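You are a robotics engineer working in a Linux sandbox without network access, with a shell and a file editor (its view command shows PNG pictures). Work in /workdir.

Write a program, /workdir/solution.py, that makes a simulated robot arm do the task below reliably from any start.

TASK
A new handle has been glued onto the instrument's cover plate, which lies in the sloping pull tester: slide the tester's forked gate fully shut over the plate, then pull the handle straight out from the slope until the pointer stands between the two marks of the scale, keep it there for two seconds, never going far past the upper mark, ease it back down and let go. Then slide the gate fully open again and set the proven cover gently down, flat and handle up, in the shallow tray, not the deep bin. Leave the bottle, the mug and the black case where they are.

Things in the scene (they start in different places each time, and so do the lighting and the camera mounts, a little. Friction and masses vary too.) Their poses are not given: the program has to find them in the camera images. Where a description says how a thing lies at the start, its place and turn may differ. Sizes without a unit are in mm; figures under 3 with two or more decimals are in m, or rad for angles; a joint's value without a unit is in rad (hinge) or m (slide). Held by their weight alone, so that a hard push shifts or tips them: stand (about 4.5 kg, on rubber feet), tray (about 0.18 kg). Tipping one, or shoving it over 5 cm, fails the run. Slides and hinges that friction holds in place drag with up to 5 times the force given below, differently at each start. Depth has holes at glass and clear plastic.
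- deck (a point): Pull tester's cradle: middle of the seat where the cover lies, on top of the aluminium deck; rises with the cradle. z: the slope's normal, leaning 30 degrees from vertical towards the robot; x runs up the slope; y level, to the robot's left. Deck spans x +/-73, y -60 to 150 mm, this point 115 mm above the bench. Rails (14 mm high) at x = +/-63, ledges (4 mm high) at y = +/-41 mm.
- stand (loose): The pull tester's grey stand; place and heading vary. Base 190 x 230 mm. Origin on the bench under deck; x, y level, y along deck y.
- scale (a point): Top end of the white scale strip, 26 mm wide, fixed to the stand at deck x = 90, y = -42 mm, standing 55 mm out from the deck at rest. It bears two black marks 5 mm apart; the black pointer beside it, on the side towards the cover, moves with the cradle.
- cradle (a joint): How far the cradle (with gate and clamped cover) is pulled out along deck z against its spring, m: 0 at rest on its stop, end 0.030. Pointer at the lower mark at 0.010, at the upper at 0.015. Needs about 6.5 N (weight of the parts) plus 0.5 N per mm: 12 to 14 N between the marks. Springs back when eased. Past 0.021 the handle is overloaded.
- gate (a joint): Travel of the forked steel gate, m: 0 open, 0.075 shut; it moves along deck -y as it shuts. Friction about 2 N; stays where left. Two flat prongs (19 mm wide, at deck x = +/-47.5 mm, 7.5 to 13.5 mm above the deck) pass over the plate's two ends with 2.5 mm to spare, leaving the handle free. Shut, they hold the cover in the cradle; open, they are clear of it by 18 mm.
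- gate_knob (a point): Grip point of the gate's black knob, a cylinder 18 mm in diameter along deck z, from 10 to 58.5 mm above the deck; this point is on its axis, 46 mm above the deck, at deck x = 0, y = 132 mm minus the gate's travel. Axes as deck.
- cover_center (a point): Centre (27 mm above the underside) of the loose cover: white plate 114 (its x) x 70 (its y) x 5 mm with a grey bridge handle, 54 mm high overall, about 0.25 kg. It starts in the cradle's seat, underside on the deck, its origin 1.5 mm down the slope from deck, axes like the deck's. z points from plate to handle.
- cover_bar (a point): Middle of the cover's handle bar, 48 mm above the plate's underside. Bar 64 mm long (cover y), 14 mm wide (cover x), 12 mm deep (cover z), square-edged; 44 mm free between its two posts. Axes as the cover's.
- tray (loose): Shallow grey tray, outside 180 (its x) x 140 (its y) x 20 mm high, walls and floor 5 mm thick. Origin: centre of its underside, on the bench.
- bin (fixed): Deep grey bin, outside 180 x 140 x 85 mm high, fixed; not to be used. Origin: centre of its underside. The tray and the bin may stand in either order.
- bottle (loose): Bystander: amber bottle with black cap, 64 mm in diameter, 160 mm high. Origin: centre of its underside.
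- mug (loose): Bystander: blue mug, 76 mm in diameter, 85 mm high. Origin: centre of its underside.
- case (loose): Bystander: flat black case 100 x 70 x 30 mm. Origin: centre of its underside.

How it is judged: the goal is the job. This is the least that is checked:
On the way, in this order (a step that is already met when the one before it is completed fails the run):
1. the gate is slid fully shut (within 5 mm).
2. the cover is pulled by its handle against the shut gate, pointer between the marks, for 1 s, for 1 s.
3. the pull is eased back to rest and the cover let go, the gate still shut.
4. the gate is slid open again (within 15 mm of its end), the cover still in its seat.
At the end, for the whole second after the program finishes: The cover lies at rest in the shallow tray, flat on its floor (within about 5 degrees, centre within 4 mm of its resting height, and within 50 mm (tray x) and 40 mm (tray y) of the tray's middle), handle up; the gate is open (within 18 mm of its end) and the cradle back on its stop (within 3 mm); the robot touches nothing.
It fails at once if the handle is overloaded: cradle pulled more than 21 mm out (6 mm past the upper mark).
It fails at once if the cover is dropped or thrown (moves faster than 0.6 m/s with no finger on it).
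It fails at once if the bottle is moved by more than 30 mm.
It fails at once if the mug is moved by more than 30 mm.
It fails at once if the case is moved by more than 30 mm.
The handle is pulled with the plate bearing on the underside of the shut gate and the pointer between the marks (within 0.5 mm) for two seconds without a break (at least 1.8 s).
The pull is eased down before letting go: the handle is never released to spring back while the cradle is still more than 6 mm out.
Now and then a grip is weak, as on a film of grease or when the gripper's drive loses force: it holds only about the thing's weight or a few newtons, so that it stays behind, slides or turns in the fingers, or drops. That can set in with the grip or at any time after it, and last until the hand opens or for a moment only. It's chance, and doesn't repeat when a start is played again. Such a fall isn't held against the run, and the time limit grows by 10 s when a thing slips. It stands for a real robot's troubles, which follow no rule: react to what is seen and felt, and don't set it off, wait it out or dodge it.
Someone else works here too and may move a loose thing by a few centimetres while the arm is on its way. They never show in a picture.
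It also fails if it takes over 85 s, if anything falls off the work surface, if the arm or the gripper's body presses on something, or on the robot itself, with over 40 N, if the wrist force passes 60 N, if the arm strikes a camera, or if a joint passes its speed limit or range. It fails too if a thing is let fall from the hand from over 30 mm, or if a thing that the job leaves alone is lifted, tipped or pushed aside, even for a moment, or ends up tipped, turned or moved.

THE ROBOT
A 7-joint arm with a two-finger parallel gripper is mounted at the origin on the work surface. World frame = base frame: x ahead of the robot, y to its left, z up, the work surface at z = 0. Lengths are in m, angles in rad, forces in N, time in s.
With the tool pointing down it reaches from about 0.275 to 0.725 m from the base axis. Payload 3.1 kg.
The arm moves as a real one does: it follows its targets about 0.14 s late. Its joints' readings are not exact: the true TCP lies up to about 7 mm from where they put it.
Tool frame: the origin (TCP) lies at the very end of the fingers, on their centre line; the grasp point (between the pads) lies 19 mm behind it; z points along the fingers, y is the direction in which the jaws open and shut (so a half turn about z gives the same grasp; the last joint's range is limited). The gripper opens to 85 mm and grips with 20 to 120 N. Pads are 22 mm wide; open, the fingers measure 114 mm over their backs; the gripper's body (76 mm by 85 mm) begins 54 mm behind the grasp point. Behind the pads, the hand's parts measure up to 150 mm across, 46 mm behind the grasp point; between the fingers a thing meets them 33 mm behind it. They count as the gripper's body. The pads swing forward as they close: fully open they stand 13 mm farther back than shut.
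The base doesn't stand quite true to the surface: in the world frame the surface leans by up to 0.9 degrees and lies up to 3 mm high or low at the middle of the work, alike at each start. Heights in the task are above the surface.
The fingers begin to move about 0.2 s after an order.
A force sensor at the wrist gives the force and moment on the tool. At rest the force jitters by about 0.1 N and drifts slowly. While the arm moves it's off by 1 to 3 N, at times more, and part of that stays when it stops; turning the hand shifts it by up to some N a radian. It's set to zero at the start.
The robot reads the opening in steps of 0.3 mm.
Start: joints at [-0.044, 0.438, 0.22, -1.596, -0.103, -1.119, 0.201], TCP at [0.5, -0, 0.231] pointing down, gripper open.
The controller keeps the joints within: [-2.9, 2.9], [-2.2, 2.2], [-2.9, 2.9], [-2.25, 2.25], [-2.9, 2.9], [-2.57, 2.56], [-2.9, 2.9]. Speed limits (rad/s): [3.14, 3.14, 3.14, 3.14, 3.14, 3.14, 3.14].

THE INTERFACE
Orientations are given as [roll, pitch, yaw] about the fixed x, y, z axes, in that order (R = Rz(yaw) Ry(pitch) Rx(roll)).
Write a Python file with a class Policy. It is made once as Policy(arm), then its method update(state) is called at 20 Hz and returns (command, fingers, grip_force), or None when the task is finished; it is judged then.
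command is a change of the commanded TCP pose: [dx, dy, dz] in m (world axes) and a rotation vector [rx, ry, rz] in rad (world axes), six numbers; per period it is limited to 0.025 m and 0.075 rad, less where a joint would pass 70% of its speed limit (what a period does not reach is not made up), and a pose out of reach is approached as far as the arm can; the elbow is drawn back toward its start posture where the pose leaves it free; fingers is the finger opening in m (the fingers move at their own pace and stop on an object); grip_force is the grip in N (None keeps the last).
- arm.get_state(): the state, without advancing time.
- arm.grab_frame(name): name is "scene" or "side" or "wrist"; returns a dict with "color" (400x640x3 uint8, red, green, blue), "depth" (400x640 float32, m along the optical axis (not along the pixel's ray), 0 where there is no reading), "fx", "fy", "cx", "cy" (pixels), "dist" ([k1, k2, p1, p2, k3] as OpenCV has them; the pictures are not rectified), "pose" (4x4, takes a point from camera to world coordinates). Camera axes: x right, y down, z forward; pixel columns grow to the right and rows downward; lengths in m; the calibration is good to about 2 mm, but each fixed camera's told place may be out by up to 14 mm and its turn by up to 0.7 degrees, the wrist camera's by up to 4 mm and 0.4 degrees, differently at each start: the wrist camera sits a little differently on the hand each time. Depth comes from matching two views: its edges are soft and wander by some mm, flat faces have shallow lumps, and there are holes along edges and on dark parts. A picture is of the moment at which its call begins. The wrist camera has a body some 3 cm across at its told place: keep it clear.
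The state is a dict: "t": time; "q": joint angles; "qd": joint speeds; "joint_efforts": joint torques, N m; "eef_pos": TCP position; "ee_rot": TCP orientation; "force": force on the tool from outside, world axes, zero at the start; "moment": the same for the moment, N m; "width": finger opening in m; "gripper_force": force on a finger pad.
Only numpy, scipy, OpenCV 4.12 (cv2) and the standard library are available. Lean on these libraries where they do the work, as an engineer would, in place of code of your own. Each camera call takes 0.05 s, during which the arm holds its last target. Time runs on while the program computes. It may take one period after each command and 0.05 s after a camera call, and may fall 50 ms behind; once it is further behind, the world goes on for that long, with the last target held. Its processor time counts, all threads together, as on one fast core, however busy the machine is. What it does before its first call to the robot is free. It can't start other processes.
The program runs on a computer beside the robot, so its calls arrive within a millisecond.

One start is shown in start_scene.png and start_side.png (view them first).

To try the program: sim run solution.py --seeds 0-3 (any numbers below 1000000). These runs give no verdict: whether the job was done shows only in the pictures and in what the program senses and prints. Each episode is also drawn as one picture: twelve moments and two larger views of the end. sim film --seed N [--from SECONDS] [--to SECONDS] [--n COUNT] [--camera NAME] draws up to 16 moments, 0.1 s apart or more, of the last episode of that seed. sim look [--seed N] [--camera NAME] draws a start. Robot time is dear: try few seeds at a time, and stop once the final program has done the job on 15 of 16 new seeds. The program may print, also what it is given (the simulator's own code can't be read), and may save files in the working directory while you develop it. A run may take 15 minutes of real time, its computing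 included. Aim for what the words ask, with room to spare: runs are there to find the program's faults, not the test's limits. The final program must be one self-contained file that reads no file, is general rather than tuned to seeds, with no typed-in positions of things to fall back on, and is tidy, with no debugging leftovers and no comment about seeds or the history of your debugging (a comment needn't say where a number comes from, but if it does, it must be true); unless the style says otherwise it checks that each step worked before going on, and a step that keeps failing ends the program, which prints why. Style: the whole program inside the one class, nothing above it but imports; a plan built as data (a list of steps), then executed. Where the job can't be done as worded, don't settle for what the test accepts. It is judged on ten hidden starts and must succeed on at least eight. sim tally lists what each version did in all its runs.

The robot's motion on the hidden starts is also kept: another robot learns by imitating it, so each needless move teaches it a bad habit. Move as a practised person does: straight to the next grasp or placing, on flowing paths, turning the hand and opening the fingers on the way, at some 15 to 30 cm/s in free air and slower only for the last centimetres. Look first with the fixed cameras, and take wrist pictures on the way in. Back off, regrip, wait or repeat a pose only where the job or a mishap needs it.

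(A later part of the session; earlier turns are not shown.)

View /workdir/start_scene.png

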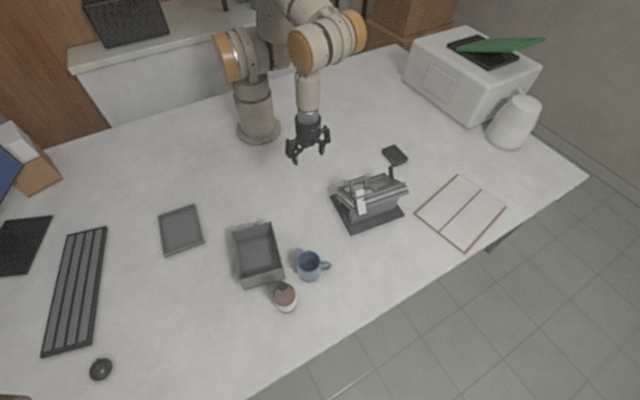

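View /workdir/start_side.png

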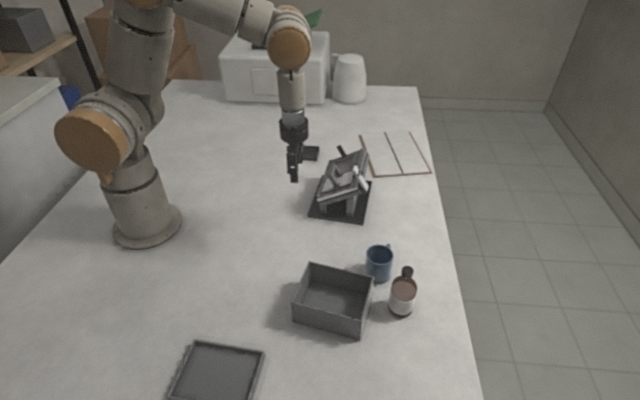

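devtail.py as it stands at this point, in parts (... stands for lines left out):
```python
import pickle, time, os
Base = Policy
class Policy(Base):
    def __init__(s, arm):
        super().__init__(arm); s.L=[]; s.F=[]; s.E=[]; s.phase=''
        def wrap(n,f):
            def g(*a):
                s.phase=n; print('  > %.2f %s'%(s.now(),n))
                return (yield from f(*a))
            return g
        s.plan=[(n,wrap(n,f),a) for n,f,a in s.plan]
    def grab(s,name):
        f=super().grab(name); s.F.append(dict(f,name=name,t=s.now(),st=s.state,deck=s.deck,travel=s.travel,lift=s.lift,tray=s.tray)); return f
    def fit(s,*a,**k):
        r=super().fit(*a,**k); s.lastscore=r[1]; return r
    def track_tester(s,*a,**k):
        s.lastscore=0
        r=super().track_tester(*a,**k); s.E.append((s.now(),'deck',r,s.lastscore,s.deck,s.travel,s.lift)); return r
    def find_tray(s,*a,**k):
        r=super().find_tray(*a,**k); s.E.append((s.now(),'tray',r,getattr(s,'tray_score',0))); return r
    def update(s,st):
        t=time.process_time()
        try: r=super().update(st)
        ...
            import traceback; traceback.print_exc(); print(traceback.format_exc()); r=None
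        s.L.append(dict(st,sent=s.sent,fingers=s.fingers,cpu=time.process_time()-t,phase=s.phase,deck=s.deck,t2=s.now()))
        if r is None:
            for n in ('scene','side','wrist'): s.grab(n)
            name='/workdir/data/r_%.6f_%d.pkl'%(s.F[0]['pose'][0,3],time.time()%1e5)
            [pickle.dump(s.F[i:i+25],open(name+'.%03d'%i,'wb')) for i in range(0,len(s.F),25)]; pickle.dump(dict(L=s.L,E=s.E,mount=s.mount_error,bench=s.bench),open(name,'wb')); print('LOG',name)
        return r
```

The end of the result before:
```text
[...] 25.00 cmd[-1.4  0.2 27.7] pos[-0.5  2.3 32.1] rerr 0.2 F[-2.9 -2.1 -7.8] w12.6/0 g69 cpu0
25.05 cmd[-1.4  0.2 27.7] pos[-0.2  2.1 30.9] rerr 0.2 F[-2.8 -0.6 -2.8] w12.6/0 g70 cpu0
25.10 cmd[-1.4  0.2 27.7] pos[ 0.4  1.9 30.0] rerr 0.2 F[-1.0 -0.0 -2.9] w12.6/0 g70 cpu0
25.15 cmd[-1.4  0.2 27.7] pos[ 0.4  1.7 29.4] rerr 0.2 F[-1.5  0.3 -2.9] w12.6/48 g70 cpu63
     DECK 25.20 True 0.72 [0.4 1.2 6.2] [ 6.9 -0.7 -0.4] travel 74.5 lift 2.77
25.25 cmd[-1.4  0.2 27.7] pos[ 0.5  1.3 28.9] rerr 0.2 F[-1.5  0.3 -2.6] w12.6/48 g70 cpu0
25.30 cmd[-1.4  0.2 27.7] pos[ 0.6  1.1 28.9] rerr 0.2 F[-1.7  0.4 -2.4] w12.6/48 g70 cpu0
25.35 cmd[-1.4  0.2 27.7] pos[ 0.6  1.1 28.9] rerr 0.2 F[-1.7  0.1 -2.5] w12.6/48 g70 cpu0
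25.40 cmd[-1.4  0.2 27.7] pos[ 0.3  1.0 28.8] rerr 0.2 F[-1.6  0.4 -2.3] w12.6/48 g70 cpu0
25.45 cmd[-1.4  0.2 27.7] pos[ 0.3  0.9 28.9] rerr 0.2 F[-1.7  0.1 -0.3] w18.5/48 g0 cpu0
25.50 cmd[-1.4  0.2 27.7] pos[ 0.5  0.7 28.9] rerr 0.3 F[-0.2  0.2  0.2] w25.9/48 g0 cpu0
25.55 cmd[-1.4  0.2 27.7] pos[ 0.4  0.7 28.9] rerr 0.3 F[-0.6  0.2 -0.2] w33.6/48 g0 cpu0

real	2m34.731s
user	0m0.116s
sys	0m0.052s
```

```bash
cd /workdir; python3 - <<'E'
from ana import *
F=frames(1);g=lambda t:min(F,key=lambda f:abs(f['t']-t))
D=g(6.3)['deck'];o=[]
for t in (2.35,20.55,7.0):
    f=g(t);P,ok=cloud(f);L=(P-D[1])@D[0]
    o.append(np.hstack([f['color'][...,::-1],cmap(L[...,2],-.01,.06,ok),cv2.resize(f['color'][60:200,100:240,::-1],(400,400),interpolation=cv2.INTER_CUBIC)]))
cv2.imwrite('pics/a.png',np.vstack(o))
E
```

View /workdir/pics/a.png

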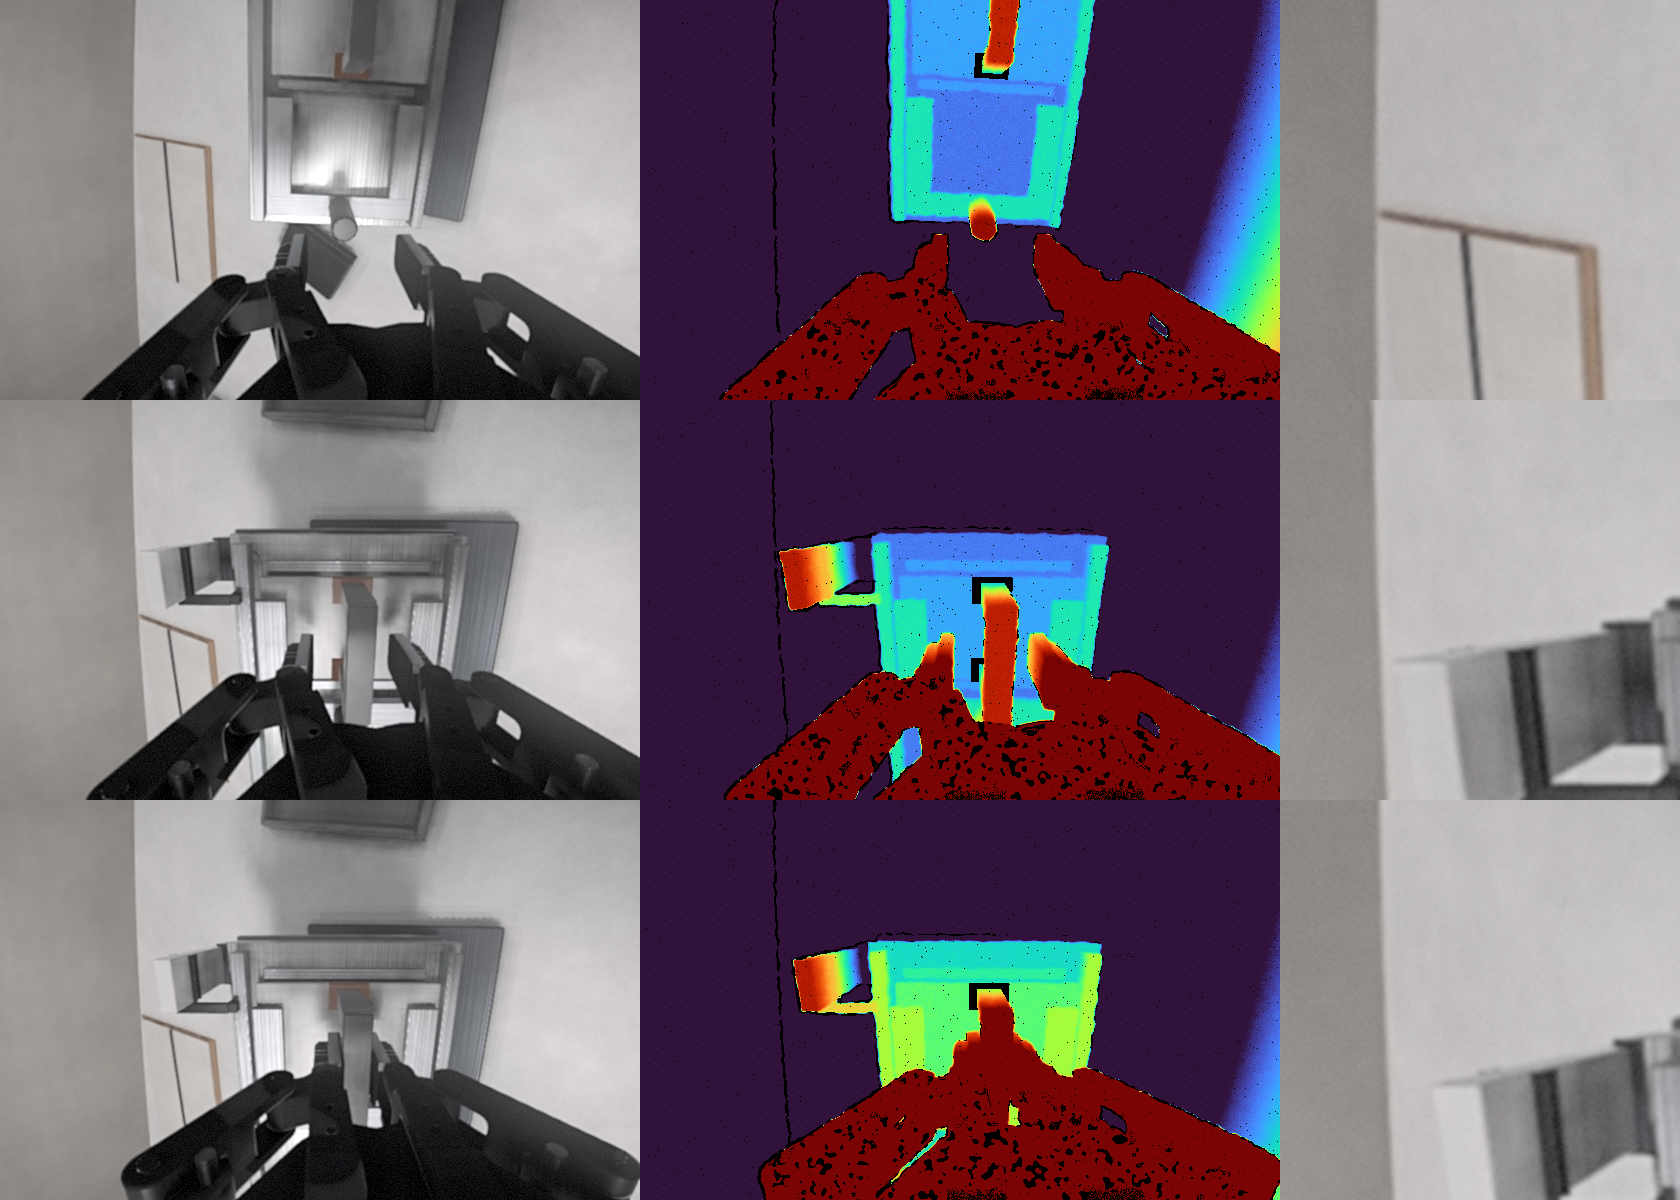

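```bash
cd /workdir; python3 - <<'E'
from off import *
from ana import run,frames
F=frames(1);r=run(1);p=solution.Policy(None);p.mount_error=r['mount']
g=lambda t:min(F,key=lambda f:abs(f['t']-t));D=g(6.3)['deck']
for t in (4.95,6.3,6.5,7,8,9,20.1,20.55,22.5,23.5):
    f=g(t);P,N=p.unproject('wrist',f);x,y,z=p.local(D,P).T;up=N@D[0][:,2]>.9
    top=z[up&(abs(x-.09)<.004)&(abs(y+.042)<.01)&(z>.045)];rail=z[up&(abs(x-.063)<.003)&(abs(y+.042)<.01)&(z>.008)]
    pt=z[up&(abs(x-.075)<.008)&(abs(y+.022)<.004)&(z>.016)]
    pl=z[up&(abs(x)<.035)&(abs(y+.027)<.005)&(abs(x)>.018)&(z<.035)]
    # marks: brightness along the scale's inner face
    zz=np.arange(.02,.05,.00025);Q=np.array([[.085,yy,k] for k in zz for yy in np.linspace(-.05,-.034,9)])@D[0].T+D[1]
    o=f['pose'][:3,3]-f['tool'][0]@p.mount_error;C=(Q-o)@f['pose'][:3,:3]
    uv=cv2.projectPoints(C,np.zeros(3),np.zeros(3),np.array([[f['fx'],0,f['cx']],[0,f['fy'],f['cy']],[0,0,1]]),f['dist'])[0].astype(np.float32)
    b=cv2.remap(f['color'].mean(2).astype(np.float32),uv[...,0],uv[...,1],cv2.INTER_LINEAR).reshape(-1,9).mean(1);dark=zz[b<b.min()+.4*(np.median(b)-b.min())]
    print('%.2f top %.1f(%d) rail %.1f(%d) lift %.1f pointer top %.1f plate %.1f(%d) marks %.1f..%.1f tcp %.1f'%(f['t'],np.median(top)*1e3,len(top),np.median(rail)*1e3,len(rail),41-(np.median(top)-np.median(rail))*1e3,np.median(pt)*1e3,np.median(pl)*1e3,len(pl),dark.min()*1e3,dark.max()*1e3,p.local(D,f['tool'][1])[2]*1e3))
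o=[]
for s in range(11):
    c=load(s)['wrist']['color'];lab=cv2.cvtColor(cv2.GaussianBlur(c,(3,3),0),cv2.COLOR_RGB2LAB).astype(int);a=lab[...,1]-np.median(lab[...,1]);b=lab[...,2]-np.median(lab[...,2])
    m=(a>5)&(b>3);im=c[...,::-1].copy();im[m]=(0,0,255);o.append(im[:300])
o.append(o[0]*0);cv2.imwrite('pics/a.png',np.vstack([np.hstack(o[i:i+3]) for i in range(0,12,3)]))
E
```

View /workdir/pics/a.png

```text
4.95 top 54.5(51) rail 14.1(37) lift 0.6 pointer top 21.6 plate 5.0(131) marks 27.0..35.8 tcp 26.5
6.30 top 54.5(56) rail 23.6(37) lift 10.1 pointer top 31.8 plate 17.3(139) marks 26.8..35.5 tcp 38.4
6.50 top 54.5(60) rail 25.2(31) lift 11.7 pointer top 33.1 plate 18.9(111) marks 26.8..35.3 tcp 40.0
7.00 top 54.6(42) rail 25.5(39) lift 11.9 pointer top 33.7 plate 18.8(133) marks 26.8..35.3 tcp 40.0
8.00 top 54.4(51) rail 25.2(35) lift 11.9 pointer top 33.2 plate 18.8(122) marks 26.8..35.5 tcp 39.9
9.35 top 54.5(61) rail 14.3(40) lift 0.8 pointer top 21.8 plate 5.4(130) marks 27.3..36.0 tcp 26.5
20.10 top 54.4(52) rail 13.9(34) lift 0.5 pointer top 22.0 plate 5.3(128) marks 27.0..36.0 tcp 28.1
20.55 top 54.3(54) rail 14.2(34) lift 1.0 pointer top 22.2 plate 5.1(140) marks 26.8..36.0 tcp 27.4
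22.45 top 54.6(45) rail 25.4(29) lift 11.8 pointer top 33.2 plate 19.2(129) marks 26.5..35.5 tcp 42.7
23.45 top 54.5(48) rail 25.5(36) lift 12.0 pointer top 33.2 plate 19.2(137) marks 26.5..35.5 tcp 42.7
```

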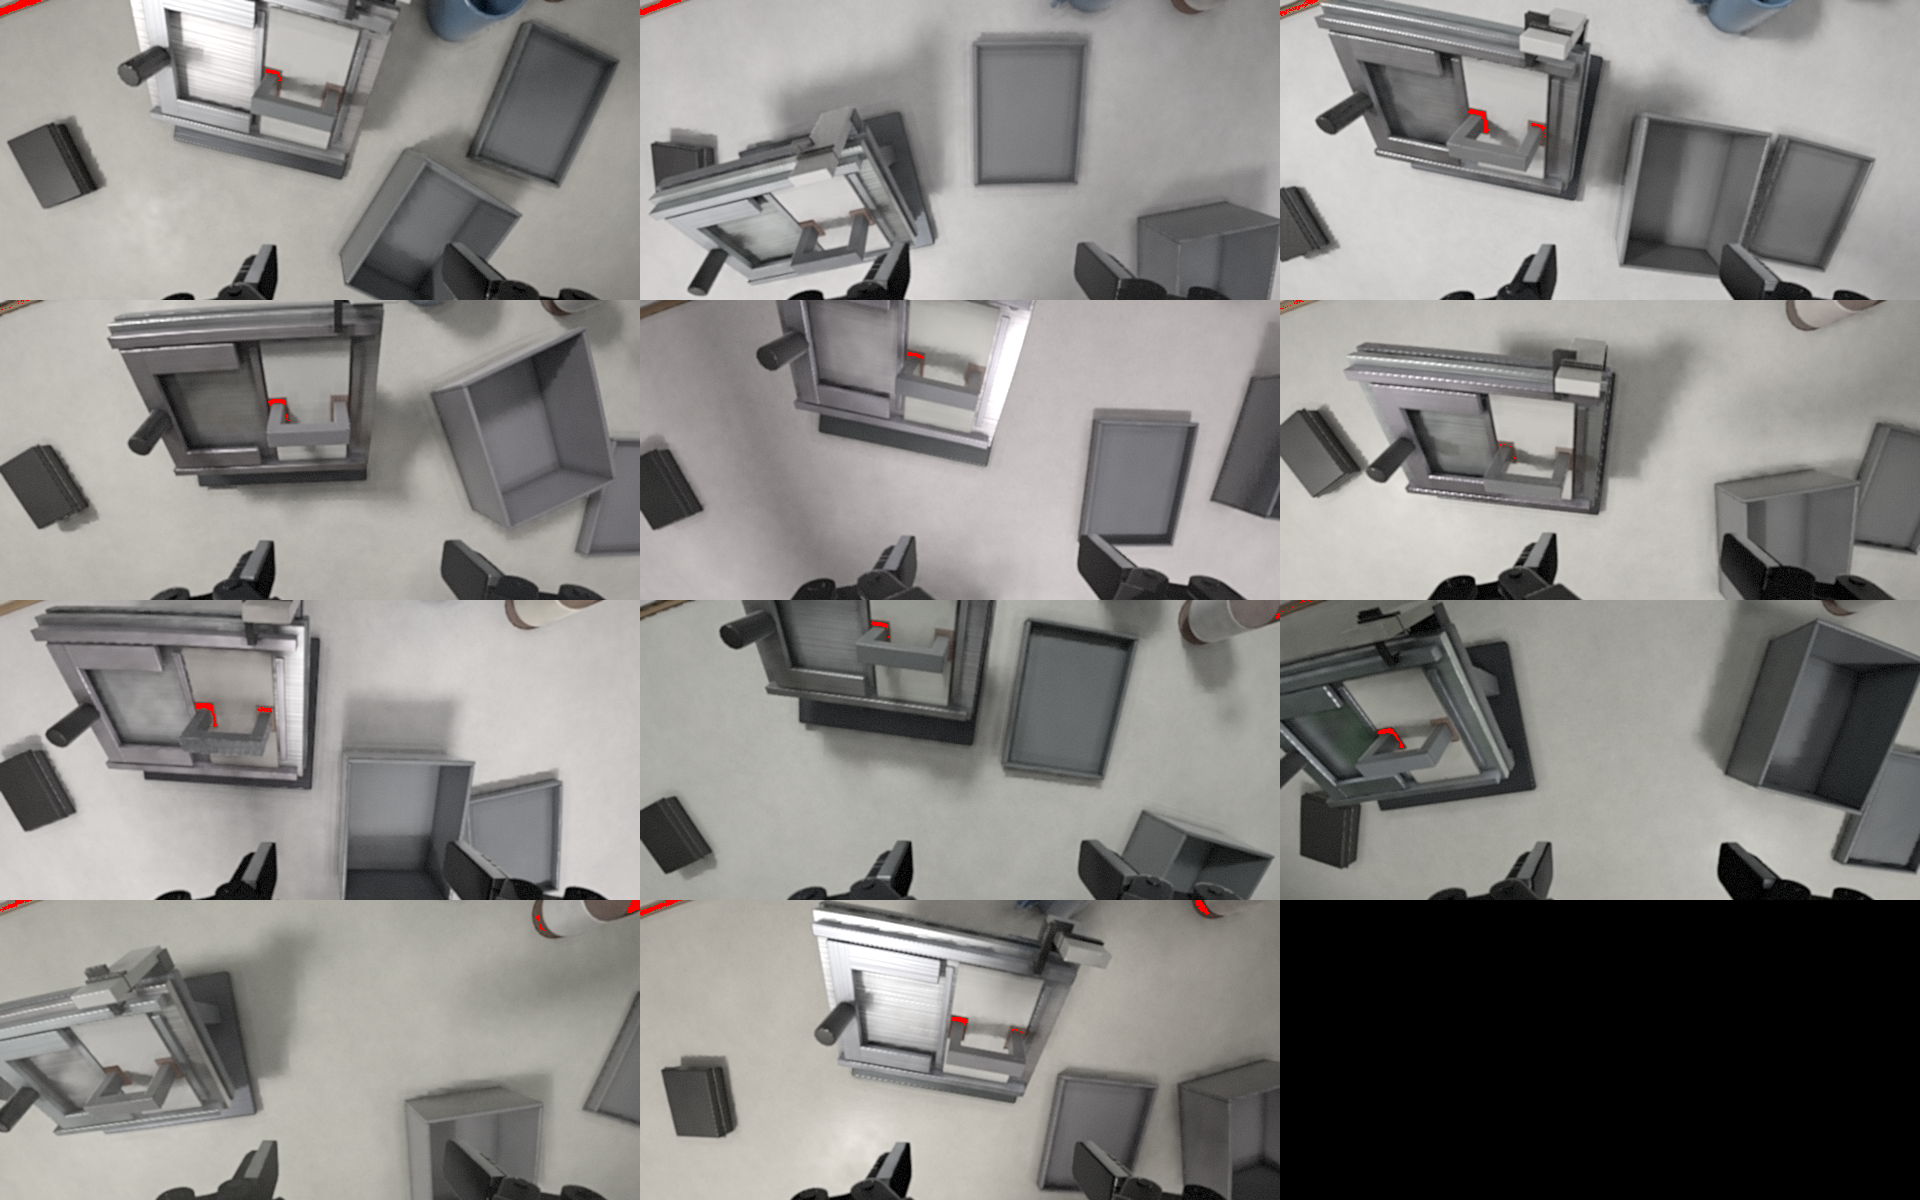

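```bash
cd /workdir; python3 - <<'E'
from ed import Ed
e=Ed()
e.span('    PERIOD, LAG','    # Tool axes','''    PERIOD, LAG, ACCELERATION, TURN_RATE = 0.05, 0.14, 0.7, 0.9
    ATTEMPTS = 4
    OPENING, PAD_DEPTH, GRIP_HEIGHT = 0.048, 0.019, 0.046
    KNOB_Y, KNOB_WIDTH, KNOB_GRIP = 0.132, 0.018, 30.0
    BAR_WIDTH, BAR_GRIP = 0.014, 55.0
    GATE_TRAVEL, GATE_PLAY = 0.075, 0.0025
    LOWER_MARK, UPPER_MARK, HOLD_TIME = 0.010, 0.015, 2.1
    SEAT = np.array([-0.0015, 0.0, 0.0])
    UP = np.array([0.0, 0.0, 1.0])
''')
e.rep('SCALE = [(85, 95, -55, -29, -20, 55)]','SCALE = [(85, 95, -55, -29, -20, 55)]')
e.span('    def __init__','    def move(','''    def __init__(self, arm):
        self.arm = arm
        # What to do, the step that does it, its arguments, and how many steps to go back on a fault.
        self.plan = [
            ("find the tester and the tray", self.survey, (), 0),
            ("shut the gate", self.slide_gate, (self.GATE_TRAVEL,), 0),
            ("proof-pull the handle", self.proof_pull, (), 0),
            ("open the gate", self.slide_gate, (0.0,), 0),
            ("pick up the cover", self.pick_cover, (), 0),
            ("set the cover down in the tray", self.place_cover, (), 1),
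        ]
        self.rng = np.random.default_rng(0)
        self.rays = {}
        self.mount_error, self.zero = np.zeros(3), np.zeros(3)
        self.state = self.target = self.sent = None
        self.trail = [np.zeros(7)]
        self.fingers, self.grip = 0.085, self.KNOB_GRIP
        self.deck = self.tray = self.bench = self.obstacles = None
        self.cover = self.held = None
        self.seated = True
        self.travel = self.seen_at = 0.0
        self.job = self.execute()

    # ---------------------------------------------------------------- execution

    def update(self, state):
        self.state = state
        if self.sent is None:
            self.sent = self.target = self.tool()
        if next(self.job, "finished") == "finished":
            return None
        shift = self.limit(self.target[1] - self.sent[1], 0.0245)
        turn = self.limit(self.rotvec(self.target[0] @ self.sent[0].T), 0.074)
        self.sent = (self.matrix(turn) @ self.sent[0], self.sent[1] + shift)
        self.trail = self.trail[-9:] + [np.r_[self.now(), self.trail[-1][1:] + np.r_[shift, turn]]]
        return np.r_[shift, turn], self.fingers, self.grip

    def execute(self):
        index, faults = 0, [0] * len(self.plan)
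        while index < len(self.plan):
            name, step, args, back = self.plan[index]
            fault = yield from step(*args)
            if fault is None:
                index += 1
                continue
            faults[index] += 1
            if faults[index] == self.ATTEMPTS:
                print(f"Stopped: failed {self.ATTEMPTS} times to {name}: {fault}.")
                return
            print(f"At {self.now():.1f} s, trying again to {name}: {fault}.")
            index -= back
        print("Done: handle proven, gate open, cover in the tray.")

    # ---------------------------------------------------------------- steps

    def survey(self):
        """Locate the tester and the tray from the fixed cameras, then refine from the wrist."""
        views = [self.levelled(*self.unproject(self.grab(name))) for name in ("scene", "side")]
        points, normals = (np.vstack(part) for part in zip(*views))
        frame = self.grab("wrist")
        self.calibrate_mount(frame)
        self.bench = self.bench_plane(self.unproject(frame)[0])
        self.deck = self.find_tester(points, normals)
        self.tray = self.find_tray(points)
        self.obstacles = points[(points[:, 2] > 0.03) & (points[:, 2] < 0.19)]
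        seen = self.deck is not None and self.track_tester(frame)
        yield
        if not seen:
            return "the tester is not to be seen"
        if self.tray is None:
            return "the tray is not to be seen"

    def slide_gate(self, goal):
        """Grip the knob, slide the gate to the stop at the given travel and let go."""
        fault = yield from self.take_hold(lambda: self.on_deck(0.0, self.KNOB_Y - self.travel),
                                          self.track_tester, self.KNOB_WIDTH, self.KNOB_GRIP)
        if fault:
            return fault
        rotation, start = self.target[0], self.tool()[1]
        sense = np.sign(goal - self.travel)
        ahead, out = -sense * self.deck[0][:, 1], self.deck[0][:, 2]
        end = start + ahead * (abs(goal - self.travel) - 0.0005)
        # Floating the cradle on its spring keeps the stiff arm from bearing down on the knob.
        vias = [start + out * 0.003, (start + end) / 2 + out * 0.003, end + out * 0.0015]
        yield from self.move(lambda: (rotation, vias), 0.12, creep=0.015, guided=True,
                             blocked=lambda: self.load() @ ahead < -20)
        yield from self.wait(0.1)
        self.fingers = self.OPENING
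        yield from self.wait(0.15)
        self.travel += sense * (self.tool()[1] - start) @ ahead
        seen = self.track_tester(any_travel=self.empty())
        yield from self.release()
        if not seen:
            return "the gate is not to be seen"
        if abs(self.travel - goal) > 0.003:
            return f"the gate stands at {self.travel * 1000:.0f} mm"

    def proof_pull(self):
        """Pull the handle until the pointer is between the marks, hold, ease down and let go."""
        fault = yield from self.take_hold(self.seat, self.track_tester, self.BAR_WIDTH, self.BAR_GRIP)
        if fault:
            return fault
        rotation, rest, out = self.target[0], self.tool()[1], self.deck[0][:, 2]
        zero = self.read_scale()
        if not abs(zero) < 0.002:
            yield from self.release()
            return "the scale does not read zero"
        top = rest + out * (self.GATE_PLAY + (self.LOWER_MARK + self.UPPER_MARK) / 2 + 0.0005)
        yield from self.move(lambda: (rotation, [top]), 0.025, creep=0.01, guided=True,
                             blocked=lambda: self.load() @ out < -25)
        fault = yield from self.hold_between_marks(rest, zero)
        resting = yield from self.ease_down(zero)
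        yield from self.release()
        return fault or (None if resting else "the cradle did not return to its stop")

    def hold_between_marks(self, rest, zero):
        """Trim the pull by the scale's reading and time the unbroken hold."""
        middle, out = (self.LOWER_MARK + self.UPPER_MARK) / 2, self.deck[0][:, 2]
        since, deadline = None, self.now() + 3 * self.HOLD_TIME
        while self.now() < deadline:
            yield from self.wait(0.25)
            lift = self.read_scale() - zero
            if self.empty() or (self.tool()[1] - rest) @ out - self.GATE_PLAY - lift > 0.007:
                self.lift = np.nan_to_num(lift)
                return "the handle slipped in the fingers"
            self.lift = middle if np.isnan(lift) else lift
            if not self.LOWER_MARK + 0.0005 < lift < self.UPPER_MARK - 0.0005:
                since = None
            elif since is None:
                since = self.now()
            elif self.now() - since > self.HOLD_TIME - 0.001:
                return None
            if abs(middle - lift) > 0.001:
                self.target = (self.target[0], self.target[1] + out * np.clip(0.5 * (middle - lift), -0.002, 0.002))
        return "the pointer would not stay between the marks"

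    def ease_down(self, zero):
        """Lower the handle until the cradle rests on its stop; tells whether it does."""
        rotation, out = self.target[0], self.deck[0][:, 2]
        for _ in range(self.ATTEMPTS):
            if self.lift < 0.001 or self.empty():
                return True
            low = self.tool()[1] - out * (self.lift + self.GATE_PLAY - 0.0005)
            yield from self.move(lambda: (rotation, [low]), 0.025, creep=0.01, guided=True,
                                 blocked=lambda: self.load() @ out > 5)
            yield from self.wait(0.1)
            self.lift = np.nan_to_num(self.read_scale() - zero)
        return False

    def pick_cover(self):
        """Grip the handle, in the seat or wherever the cover has fallen."""
        if self.held is not None:
            return None
        if self.seated:
            where, look = self.seat, self.track_tester
        else:
            if not (yield from self.search_cover()):
                return "the cover is not to be seen lying handle up"
            if self.in_tray():
                return None
            where, look = (lambda: self.cover), self.track_cover
        fault = yield from self.take_hold(where, look, self.BAR_WIDTH, self.BAR_GRIP)
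        if fault is None:
            self.held = self.compose(self.inverse(self.tool()), where())
        return fault

    def place_cover(self):
        """Carry the cover over whatever is in the way, set it down, let go and check on it."""
        if self.held is None:
            return None
        start, lying = self.target[1], self.target[0] @ self.held[0]
        cruise = self.clearance(start, self.tray[1]) + self.GRIP_HEIGHT - self.PAD_DEPTH
        leave = [start + lying[:, 2] * 0.03, start + lying[:, 2] * 0.085]
        leave[1][2] = max(leave[1][2], cruise + 0.02)
        if self.seated:
            leave.append(leave[1] - self.deck[0][:, 1] * 0.11)
        self.seated = False

        def route():
            axes = max(self.half_turns(self.tray[0]), key=lambda option: option[:, 0] @ lying[:, 0])
            rotation, down = self.compose((axes, self.tray[1]), self.inverse(self.held))
            return rotation, leave + [down + self.UP * rise for rise in (cruise, 0.05, 0.0025)]

        arrived = yield from self.move(route, 0.28, creep=0.01, turn=(0.05, 0.06), look=self.track_delivery,
                                       blocked=lambda: np.linalg.norm(self.load()) > 20)
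        down = arrived and (yield from self.touch_down())
        if self.empty():
            self.held = None
            yield from self.release()
            return "the cover slipped out of the fingers"
        if not down:
            return "the cover did not come down on the tray's floor"
        self.cover, self.held = self.compose(self.tool(), self.held), None
        yield from self.release()
        yield from self.back_off(0.06)
        frame = self.grab("wrist")
        self.track_tray(frame)
        if not (self.track_cover(frame) and self.in_tray()):
            return "the cover does not lie flat in the tray"

    def search_cover(self):
        """Look for the fallen cover from here, then from higher up and further along its way."""
        yield from self.wait(0.3)
        here = self.target[1]
        level = self.matrix(np.cross(self.target[0][:, 2], -self.UP)) @ self.target[0]
        for share in (None, 0.0, 0.6):
            if share is not None:
                view = np.r_[(here + share * (self.tray[1] - here))[:2], 0.28]
                clear = self.target[1] - self.target[0][:, 2] * 0.04
                yield from self.move(lambda: (level, [clear, view]), 0.25, turn=(0.03, 0.0))
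            frame = self.grab("wrist")
            if self.find_cover(frame):
                self.track_tray(frame)
                return True
        return False

    def in_tray(self):
        rotation, place = self.compose(self.inverse(self.tray), self.cover)
        return rotation[2, 2] > np.cos(np.radians(4)) and np.all(np.abs(place) < (0.04, 0.035, 0.004))

    # ---------------------------------------------------------------- hand

    def take_hold(self, where, look, width, grip):
        """Go to the knob or bar standing on the pose where() and close the fingers on it."""
        self.fingers, self.grip = self.OPENING, grip
        pose, origin = where(), self.target[1]
        hand = self.HAND
        if not self.seated:
            hand = max(self.half_turns(hand.T), key=lambda option: self.wrist_room(pose[0] @ option.T)).T
        here = self.local(pose, origin)
        aligned = abs(here[0]) < 0.008 and np.linalg.norm(self.rotvec(self.target[0].T @ pose[0] @ hand)) < 0.1
        direct = aligned and (abs(here[1]) < 0.02 or (self.seated and here[2] < self.GRIP_HEIGHT))

        def route():
            axes, base = where()
            goal = base + axes[:, 2] * (self.GRIP_HEIGHT - self.PAD_DEPTH)
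            if direct:
                return axes @ hand, [goal]
            over = goal + axes[:, 2] * 0.09
            if self.seated:
                return axes @ hand, [over, goal + axes[:, 2] * 0.04, goal]
            height = max(over[2], self.clearance(origin, goal))
            leave = [origin + self.UP * (height - origin[2])] if origin[2] < height else []
            return axes @ hand, leave + [np.r_[over[:2], height], goal + axes[:, 2] * 0.05, goal]

        self.tare()
        arrived = yield from self.move(route, 0.25, creep=0.04, turn=(0.0, 0.0 if direct else 0.04), look=look,
                                       blocked=lambda: np.linalg.norm(self.load()) > 18)
        if not arrived:
            yield from self.back_off(0.05)
            return "the hand did not get there"
        return (yield from self.close_on(width))

    def close_on(self, width):
        self.fingers = 0.0
        yield from self.wait(0.3)
        self.tare()
        deadline, last = self.now() + 1.5, np.inf
        while self.now() < deadline:
            opening = self.state["width"]
            if opening < width + 0.003 and last - opening < 0.001:
                break
            last = opening
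            yield
        if abs(self.state["width"] - width) > 0.005:
            yield from self.release()
            return "the fingers did not close on it"

    def release(self):
        self.fingers = self.OPENING
        deadline = self.now() + 1.0
        while self.state["width"] < 0.028 and self.now() < deadline:
            yield

    def touch_down(self):
        """Creep down until the tray takes the cover's weight; tells whether it did."""
        self.tare()
        rotation, below = self.target[0], self.target[1] - self.UP * 0.02
        missed = yield from self.move(lambda: (rotation, [below]), 0.008, guided=True,
                                      blocked=lambda: self.load()[2] > 2.5)
        return not missed

    def back_off(self, distance):
        rotation, away = self.target[0], self.target[1] - self.target[0][:, 2] * distance
        yield from self.move(lambda: (rotation, [away]), 0.2)

    def wrist_room(self, rotation):
        """How far from the middle of its range the last joint would be, negated."""
        across, heading = self.target[0][:, 0], rotation[:, 0]
        swing = np.arctan2(np.cross(across, heading)[2], across[:2] @ heading[:2])
        return -abs(self.state["q"][6] - swing)

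    def empty(self):
        return self.state["width"] < 0.008

    def tare(self):
        self.zero = np.array(self.state["force"])

    def load(self):
        return self.state["force"] - self.zero

    # ---------------------------------------------------------------- motion

''')
e.span('    def move(','    def make_up(','''    def move(self, route, speed, creep=None, turn=(0.0, 0.0), look=None, blocked=None, guided=False):
        """Follow one smooth curve to the end of route(); tells whether the hand got there.

        route() gives the final rotation and the curve's control points, and is followed as look()
        corrects it. The hand turns between turn[0] after the start and turn[1] before the end.
        A guided move yields to side loads on the jaws. A lost grip or blocked() ends the move.
        """
        rotation, origin = self.target
        final, vias = route()
        controls = np.array([origin] + vias)
        degree = min(2, len(vias))
        knots = np.r_[[0.0] * degree, np.linspace(0, 1, len(controls) - degree + 1), [1.0] * degree]
        basis = BSpline.design_matrix(np.linspace(0, 1, 200), knots, degree).toarray()
        angle = np.linalg.norm(self.rotvec(final @ rotation.T))
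        times, share = self.schedule(basis @ controls, angle, speed, creep, turn)
        clock, last, ease = 0.0, self.now() - self.PERIOD, 1.0
        relief, looking = np.zeros(3), False
        while clock < times[-1] + 1.5:
            if looking:
                look()
            if self.fingers == 0.0 and self.empty():
                return False
            if blocked and blocked():
                self.target = (self.target[0], self.tool()[1])
                return False
            ease = np.clip(ease + (-0.06 if np.abs(self.state["qd"]).max() > 1.7 else 0.02), 0.4, 1.0)
            clock, last = clock + ease * min(self.now() - last, 2 * self.PERIOD), self.now()
            # A picture costs one period: lead by half a period before it to even out the pause.
            looking = look is not None and self.now() - self.seen_at > 0.24
            moment = clock + looking * ease * self.PERIOD / 2
            wanted, vias = route()
            change = np.array([origin] + vias) - controls
            controls += 0.35 * change
            final = self.matrix(0.35 * self.rotvec(wanted @ final.T)) @ final
            missed = 0.0
            if guided:
                side = self.load() @ rotation[:, 1]
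                relief += rotation[:, 1] * np.clip(2e-5 * (side - np.clip(side, -3, 3)), -0.0003, 0.0003)
            else:
                missed = self.make_up()
            place = np.array([np.interp(moment, times, column) for column in (basis @ controls).T])
            turned = np.interp(moment, times, share) * self.rotvec(final @ rotation.T)
            self.target = (self.matrix(turned) @ rotation, place + relief)
            yield
            if moment >= times[-1] and max(missed, np.abs(change[-1]).max()) < 0.0015:
                return True
        return False

    def schedule(self, path, angle, speed, creep, turn):
        """When each point of a path is reached, and what share of the turn is done by then."""
        steps = np.maximum(np.linalg.norm(np.diff(path, axis=0), axis=1), 1e-7)
        arc = np.r_[0.0, np.cumsum(steps)]
        share = np.clip((arc - turn[0]) / max(arc[-1] - sum(turn), 1e-6), 0, 1)
        share = 0.6 * share + 0.4 * share ** 2 * (3 - 2 * share)
        pace = np.minimum(speed, self.TURN_RATE * steps / np.maximum(angle * np.diff(share), 1e-9))
        if creep:
            pace = np.minimum(pace, creep + 5.0 * (arc[-1] - arc[1:]))
        pace[[0, -1]] = np.minimum(pace[[0, -1]], np.sqrt(self.ACCELERATION * steps[[0, -1]]))
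        for order in (range(1, len(pace)), range(len(pace) - 2, -1, -1)):
            for i in order:
                pace[i] = min(pace[i], np.sqrt(pace[i - order.step] ** 2 + 2 * self.ACCELERATION * steps[i]))
        return np.r_[0.0, np.cumsum(steps / pace)], share

''')
e.span('    def clearance(','    def unproject(','''    def clearance(self, start, end):
        """Height that clears whatever, the tester aside, stands near the way between two places."""
        points = self.obstacles[np.abs(self.local(self.deck, self.obstacles)[:, 1] - 0.045) > 0.15]
        line = (end - start)[:2]
        along = np.clip((points[:, :2] - start[:2]) @ line / (line @ line + 1e-9), 0, 1)
        near = np.linalg.norm(points[:, :2] - start[:2] - along[:, None] * line, axis=1) < 0.12
        return np.max(points[near, 2], initial=0.05) + 0.03

    # ---------------------------------------------------------------- cameras

    def grab(self, name):
        frame = dict(self.arm.grab_frame(name), name=name, tool=self.tool(), width=self.state["width"])
        self.state = self.arm.get_state()
        self.seen_at = self.now()
        return frame

''')
e.rep('def unproject(self, name, frame):','def unproject(self, frame):')
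e.rep('''        stride = 2 if name''','''        name = frame["name"]
        stride = 2 if name''')
e.span('        rotation, origin = frame["pose"]','    def calibrate_mount','''        rotation, origin = self.camera(frame)
        return points[facing] @ rotation.T + origin, normals[facing] @ rotation.T

    def camera(self, frame):
        error = frame["tool"][0] @ self.mount_error if frame["name"] == "wrist" else 0.0
        return frame["pose"][:3, :3], frame["pose"][:3, 3] - error

    def scenery(self, frame):
        """Points and normals of a wrist picture, without the hand."""
        if "scenery" not in frame:
            points, normals = self.unproject(frame)
            x, y, z = self.local(frame["tool"], points).T
            fingers = (z < 0.004) & (np.abs(x) < 0.016) & (np.abs(y) > frame["width"] / 2 - 0.004)
            free = ~fingers & (z > -0.045)
            frame["scenery"] = points[free], normals[free]
        return frame["scenery"]

    def crop(self, cloud, pose, low, high):
        """The part of a cloud within a box in the frame of a pose."""
        local = self.local(pose, cloud[0])
        inside = np.all((local > low) & (local < high), axis=1)
        return cloud[0][inside], cloud[1][inside]

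''')
e.rep('self.unproject("wrist", frame)','self.unproject(frame)')
e.rep('half = self.state["width"] / 2','half = frame["width"] / 2')
e.rep('self.tester_faces(), guess, 0.03, 0.005','self.tester_faces(0.0), guess, 0.03, 0.005')
e.span('    def tester_faces(','    @staticmethod\n    def faces(','''    def tester_faces(self, travel):
        parts = (self.faces(self.CRADLE + self.SCALE), self.faces(self.COVER, self.SEAT),
                 self.faces(self.GATE, (0, -travel, 0), slides=True))
        return tuple(np.concatenate(item) for item in zip(*parts))

    def track_tester(self, frame=None, any_travel=False):
        """Update the deck's pose and the gate's travel from a wrist picture, even after a shift."""
        cloud = self.crop(self.scenery(frame or self.grab("wrist")), self.deck,
                          (-0.12, -0.11, -0.045), (0.14, 0.2, 0.085))
        if len(cloud[0]) < 500:
            return False

        def match(shift, travel):
            guess = (self.deck[0], self.deck[1] + shift)
            pose, score, slid = self.fit(*cloud, self.tester_faces(travel), guess, 0.02, 0.0015)
            return score, pose, travel + slid

        travels = np.linspace(0, self.GATE_TRAVEL, 6) if any_travel else [self.travel]
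        matches = [match(0.0, travel) for travel in travels]
        for shift in np.array([(0, 0.03, 0), (0, -0.03, 0), (0.03, 0, 0), (-0.03, 0, 0)]):
            if max(found[0] for found in matches) < 0.82:
                matches.append(match(shift, self.travel))
        score, pose, travel = max(matches, key=lambda found: found[0])
        if score > 0.7:
            self.deck, self.travel = pose, travel
        return score > 0.7

    def read_scale(self):
        """The cradle's lift, from the rail's height against the fixed scale's top; NaN if unseen."""
        points, normals = self.unproject(self.grab("wrist"))
        x, y, z = self.local(self.deck, points).T
        beside = (normals @ self.deck[0][:, 2] > 0.9) & (np.abs(y + 0.042) < 0.01)
        top = z[beside & (np.abs(x - 0.09) < 0.004) & (z > 0.047)]
        rail = z[beside & (np.abs(x - 0.063) < 0.003) & (z > 0.008)]
        if min(len(top), len(rail)) < 6:
            return np.nan
        return (np.median(rail) - 0.014) - (np.median(top) - 0.055)

    def on_deck(self, x, y):
        return self.deck[0], self.deck[1] + self.deck[0] @ (x, y, 0.0)

    def seat(self):
        return self.on_deck(*self.SEAT[:2])

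    # ---------------------------------------------------------------- cover

    def match_cover(self, frame, guess, below):
        """The cover's pose near a guess, as far as `below` under it; None if it is not there."""
        cloud = self.crop(self.scenery(frame), guess, (-0.055, -0.04, -below), (0.055, 0.04, 0.062))
        if len(cloud[0]) < 150:
            return None
        pose, score, _ = self.fit(*cloud, self.faces(self.COVER), guess, 0.012, 0.0015)
        bar = self.crop(cloud, pose, (-0.009, -0.034, 0.051), (0.009, 0.034, 0.057))[0]
        return pose if score > 0.7 and len(bar) > 15 else None

    def track_cover(self, frame=None):
        pose = self.match_cover(frame or self.grab("wrist"), self.cover, -0.001)
        self.cover = pose or self.cover
        return pose is not None

    def find_cover(self, frame):
        """Find the cover by a reddish glue bead with a plate around it and a bar above it."""
        points, normals = self.scenery(frame)
        red, green, blue = cv2.split(cv2.GaussianBlur(frame["color"], (3, 3), 0).astype(np.float32))
        tint = ((red - green) / (red + green + blue + 30))[::2, ::2]
        beads = (tint - np.median(tint) > 0.02) & (frame["depth"][::2, ::2] == 0)
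        count, labels, stats, _ = cv2.connectedComponentsWithStats(beads.astype(np.uint8))
        rotation, origin = self.camera(frame)
        for label in 1 + np.argsort(-stats[1:, cv2.CC_STAT_AREA])[:8]:
            bead = labels == label
            depths = frame["depth"][::2, ::2][cv2.dilate(bead.astype(np.uint8), None, iterations=3) > 0]
            if not depths.any():
                continue
            spot = origin + rotation @ self.rays["wrist"][bead].mean(axis=0) * np.median(depths[depths > 0])
            around = (np.linalg.norm(points - spot, axis=1) < 0.035) & (normals[:, 2] > 0.55)
            if around.sum() < 30:
                continue
            up = np.median(normals[around], axis=0)
            up /= np.linalg.norm(up)
            heights = points @ up - np.median(points[around] @ up) + 0.005
            bar = points[(np.abs(heights - 0.054) < 0.006) & (normals @ up > 0.85)
                         & (np.linalg.norm(points - spot - up * 0.049, axis=1) < 0.07)]
            if len(bar) < 15:
                continue
            middle = bar.mean(axis=0)
            across = np.cross(np.linalg.svd(bar - middle, full_matrices=False)[2][0], up)
            across /= np.linalg.norm(across)
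            guess = (np.c_[across, np.cross(up, across), up], middle - up * 0.054)
            pose = self.match_cover(frame, guess, -0.001)
            if pose:
                self.cover = pose
                return True
        return False

    def track_delivery(self):
        """On the way: notice if the cover has shifted in the fingers, and follow the tray."""
        frame = self.grab("wrist")
        pose = self.match_cover(frame, self.compose(frame["tool"], self.held), 0.02)
        if pose:
            held = self.compose(self.inverse(frame["tool"]), pose)
            turn, shift = self.compose(self.inverse(self.held), held)
            if np.linalg.norm(self.rotvec(turn)) > 0.05 or np.linalg.norm(shift) > 0.005:
                self.held = held
            else:
                self.held = (self.held[0], held[1])
        self.track_tray(frame)

    # ---------------------------------------------------------------- model fitting

''')
e.rep('''        self.tray_score = score
''','')
e.rep('''        return tilt @ self.matrix((0, 0, heading)), np.r_[centre, self.bench @ np.r_[centre, 1]]''','''        return tilt @ self.matrix((0, 0, heading)), np.r_[centre, self.bench @ np.r_[centre, 1] + 0.005]''')
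e.rep('''"""Match the tray's low rim in a height map, everywhere or around an earlier find."""''','''"""Pose of the tray's floor, by its low rim in a height map, anywhere or around a guess."""''')
e.span('    def track_tray(','    # ---------------------------------------------------------------- helpers','''    def track_tray(self, frame):
        """Update the tray's pose from a wrist picture that shows enough of it."""
        cloud = self.scenery(frame)
        if len(self.crop(cloud, self.tray, (-0.09, -0.07, -0.015), (0.09, 0.07, 0.025))[0]) < 1500:
            return
        points = cloud[0].copy()
        if self.held is not None:
            x, y, z = self.local(self.compose(frame["tool"], self.held), points).T
            points = points[(np.abs(x) > 0.062) | (np.abs(y) > 0.04) | (z < -0.004)]
        over_bench = points[:, 2] - points[:, :2] @ self.bench[:2] - self.bench[2]
        tray = self.find_tray(np.c_[points[:, :2], over_bench], self.tray)
        if tray:
            x, y, z = self.local(tray, points).T
            floor = z[(np.abs(x) < 0.075) & (np.abs(y) < 0.058) & (np.abs(y) > 0.042) & (np.abs(z) < 0.01)]
            height = tray[1][2] + np.median(floor) if len(floor) > 50 else self.tray[1][2]
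            self.tray = (tray[0], np.r_[tray[1][:2], height])

''')
e.rep('''    @staticmethod
    def matrix(''','''    @staticmethod
    def compose(first, second):
        return first[0] @ second[0], first[1] + first[0] @ second[1]

    @staticmethod
    def inverse(pose):
        return pose[0].T, -pose[0].T @ pose[1]

    @staticmethod
    def half_turns(axes):
        return axes, axes * (-1.0, -1.0, 1.0)

    @staticmethod
    def matrix(''')
e.rep('self.travel = self.seen_at = 0.0','self.travel = self.lift = self.seen_at = 0.0')
e.rep('count, labels, stats, _ = cv2.connectedComponentsWithStats(beads','_, labels, stats, _ = cv2.connectedComponentsWithStats(beads')
e.save()
e=Ed('devtail.py')
e.rep("[(n,wrap(n,f),a) for n,f,a in s.plan]","[(n,wrap(n,f),a,b) for n,f,a,b in s.plan]")
e.rep("tray=s.tray))","tray=s.tray,held=s.held))")
e.span("    def find_tray","    def update",'''    def track_tray(s,*a):
        o=s.tray; super().track_tray(*a); s.E.append((s.now(),'tray',s.tray,s.tray is not o))
    def read_scale(s):
        r=super().read_scale(); s.E.append((s.now(),'scale',r*1e3)); return r
    def match_cover(s,f,g,b):
        s.lastscore=0;r=super().match_cover(f,g,b); d=r and s.compose(s.inverse(g),r)
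        s.E.append((s.now(),'cover',round(s.lastscore,2),d and (d[1]*1e3,np.degrees(s.rotvec(d[0]))))); return r
''')
e.rep("            name='/w","""            if s.cover is not None:
                d=s.compose(s.inverse(s.tray),s.cover); print('  in tray',(d[1]*1e3).round(1),np.degrees(s.rotvec(d[0])).round(1))
            q=np.array([l['q'] for l in s.L]); print('  q4min %.2f q7 %.2f..%.2f q6max %.2f'%(q[:,3].min(),q[:,6].min(),q[:,6].max(),q[:,5].max()),'scale',[round(float(e[2]),1) for e in s.E if e[1]=='scale'])
            print('  Fmax',{p[:9]:round(float(max(np.linalg.norm(l['force']) for l in s.L if l['phase']==p))) for p in dict.fromkeys(l['phase'] for l in s.L)},'travel',[round(float(e[5])*1e3) for e in s.E if e[1]=='deck'],'minscore %.2f'%min(e[3] for e in s.E if e[1]=='deck'))
            name='/w""")
e.rep("print('  > %.2f %s'%(s.now(),n))","s.T.append(round(s.now(),1))");e.rep("s.phase=''","s.phase=''; s.T=[]");e.rep("print('  q4min","print('  steps',s.T,'q4min")
e.rep("%.2f q7 %.2f..%.2f q6max %.2f'%","%.2f q7 %.2f..%.2f q6max %.2f'%")
e.rep("            for n in ('scene','side','wrist'): s.grab(n)\n","")
e.save()
e=Ed('ana.py')
e.rep("            else: out","            elif e[1]!='tray': out.append((e[0],'     %.2f %s'%(e[0],e[1:])))\n            else: out")
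e.save()
E
cat > off2.py <<'E'
from off import *
for s in range(11):
    p,d=mk(s);t=time.time();r=list(p.survey());f=p.grab('wrist');ok=p.find_cover(f)
    dd=ok and p.compose(p.inverse(p.seat()),p.cover)
    print(s,p.deck[1].round(3),round(p.travel,4),ok,dd and ((dd[1]*1e3).round(1),eul(dd[0])),end=' ');o=p.tray;p.track_tray(f);print((p.tray[1]-o[1]).round(4),eul(p.tray[0])[2]-eul(o[0])[2])
E
OMP_NUM_THREADS=1 python3 off2.py && time ./go.sh 0-3
```

```text
0 [0.601 0.038 0.109] 0.0099 True (array([-0.3, -0. , -0. ]), array([-0.0e+00, -1.0e-01, -1.8e+02])) [ 0.0015  0.0015 -0.0002] 0.0
1 [0.474 0.144 0.111] 0.0029 True (array([ 0.2, -0.3, -0. ]), array([ 0.1, -0.3,  0.1])) [-0.0105  0.0015 -0.0001] 2.0
2 [0.569 0.107 0.109] 0.0021 True (array([ 0.1, -0.4,  0. ]), array([-1.000e-01,  1.000e-01, -1.792e+02])) [-0.0195 -0.0045 -0.0001] 0.0
3 [0.582 0.033 0.108] 0.0002 True (array([-0.6, -0.2, -0.1]), array([0. , 0.3, 0. ])) [0. 0. 0.] 0.0
4 [0.613 0.035 0.108] 0.0043 True (array([-0.2,  0.2,  0. ]), array([-1.0e-01, -1.0e-01,  1.8e+02])) [0.0015 0.0015 0.0002] 0.0
5 [0.538 0.085 0.109] 0.0117 True (array([-0.2, -0.3,  0. ]), array([-1.000e-01,  1.000e-01, -1.794e+02])) [0. 0. 0.] 0.0
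6 [0.576 0.099 0.109] 0.0019 True (array([-0.3, -0.2,  0.1]), array([   0. ,   -0.2, -179.7])) [-0.0135 -0.0105 -0.0002] 0.0
7 [0.639 0.063 0.107] 0.0092 True (array([-0.1, -0.3, -0.1]), array([   0.3,   -0.3, -179.4])) [ 0.0015 -0.0015 -0.    ] -2.0
8 [0.562 0.193 0.109] 0.0089 True (array([-0.4,  0. ,  0.1]), array([-0. ,  0.2, -0.1])) [0. 0. 0.] 0.0
9 [0.525 0.196 0.11 ] 0.0128 True (array([-0.2,  0. ,  0.1]), array([0.2, 0.1, 0.8])) [0. 0. 0.] 0.0
10 [ 0.563 -0.005  0.108] 0.0042 True (array([-0.3, -0.2, -0. ]), array([  -0.2,    0. , -179.8])) [-0.0075 -0.0105 -0.0004] 0.0
seed 0: ran (18.11 s, 0.16 s of it while the program computed)
  peaks (forces smoothed over 0.04 s; joint_speed as a share of its limit): {'wrist_N': 57.27, 'joint_speed': 0.46}
  printed:
    At 12.7 s, trying again to open the gate: the gate stands at 5 mm.
    At 14.1 s, trying again to open the gate: the gate stands at 5 mm.
    At 15.5 s, trying again to open the gate: the gate stands at 4 mm.
    Stopped: failed 4 times to open the gate: the gate stands at 4 mm.
      steps [0.0, 0.4, 4.7, 10.2, 12.7, 14.1, 15.5] q4min -1.88 q7 0.20..2.58 q6max -0.08 scale [0.7, 11.3, 12.1, 12.9, 13.2, 12.9, 13.2, 13.0, 13.5, 1.3]
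      Fmax {'find the ': 0, 'shut the ': 57, 'proof-pul': 16, 'open the ': 12} travel [10, 9, 10, 10, 9, 9, 9, 10, 73, 72, 73, 72, 73, 5, 5, 4, 4] minscore 0.93
seed 1: stopped at 3.95 s: the force at the wrist passed 60 N (3.95 s, 0.16 s of it while the program computed)
  peaks (forces smoothed over 0.04 s; joint_speed as a share of its limit): {'wrist_N': 60.45, 'joint_speed': 0.64}
seed 2: ran (10.45 s, 0.15 s of it while the program computed)
  peaks (forces smoothed over 0.04 s; joint_speed as a share of its limit): {'wrist_N': 55.58, 'joint_speed': 0.5}
  printed:
    At 4.8 s, trying again to shut the gate: the gate stands at 67 mm.
    At 6.2 s, trying again to shut the gate: the gate stands at 70 mm.
    At 7.7 s, trying again to shut the gate: the gate stands at 70 mm.
    Stopped: failed 4 times to shut the gate: the gate stands at 70 mm.
      steps [0.0, 0.3, 4.8, 6.2, 7.7] q4min -1.80 q7 0.20..2.64 q6max -0.19 scale []
      Fmax {'find the ': 0, 'shut the ': 56} travel [2, 2, 3, 2, 2, 1, 2, 1, 67, 70, 70, 70] minscore 0.93
seed 3: stopped at 3.74 s: the force at the wrist passed 60 N (3.74 s, 0.16 s of it while the program computed)
  peaks (forces smoothed over 0.04 s; joint_speed as a share of its limit): {'wrist_N': 60.48, 'joint_speed': 0.46}
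seed 0 drawn, picture: /workdir/pics/film_31_0.png
seed 1 drawn, picture: /workdir/pics/film_31_1.png
seed 2 drawn, picture: /workdir/pics/film_31_2.png
seed 3 drawn, picture: /workdir/pics/film_31_3.png
4 run

real	1m28.061s
user	0m0.123s
sys	0m0.049s
```

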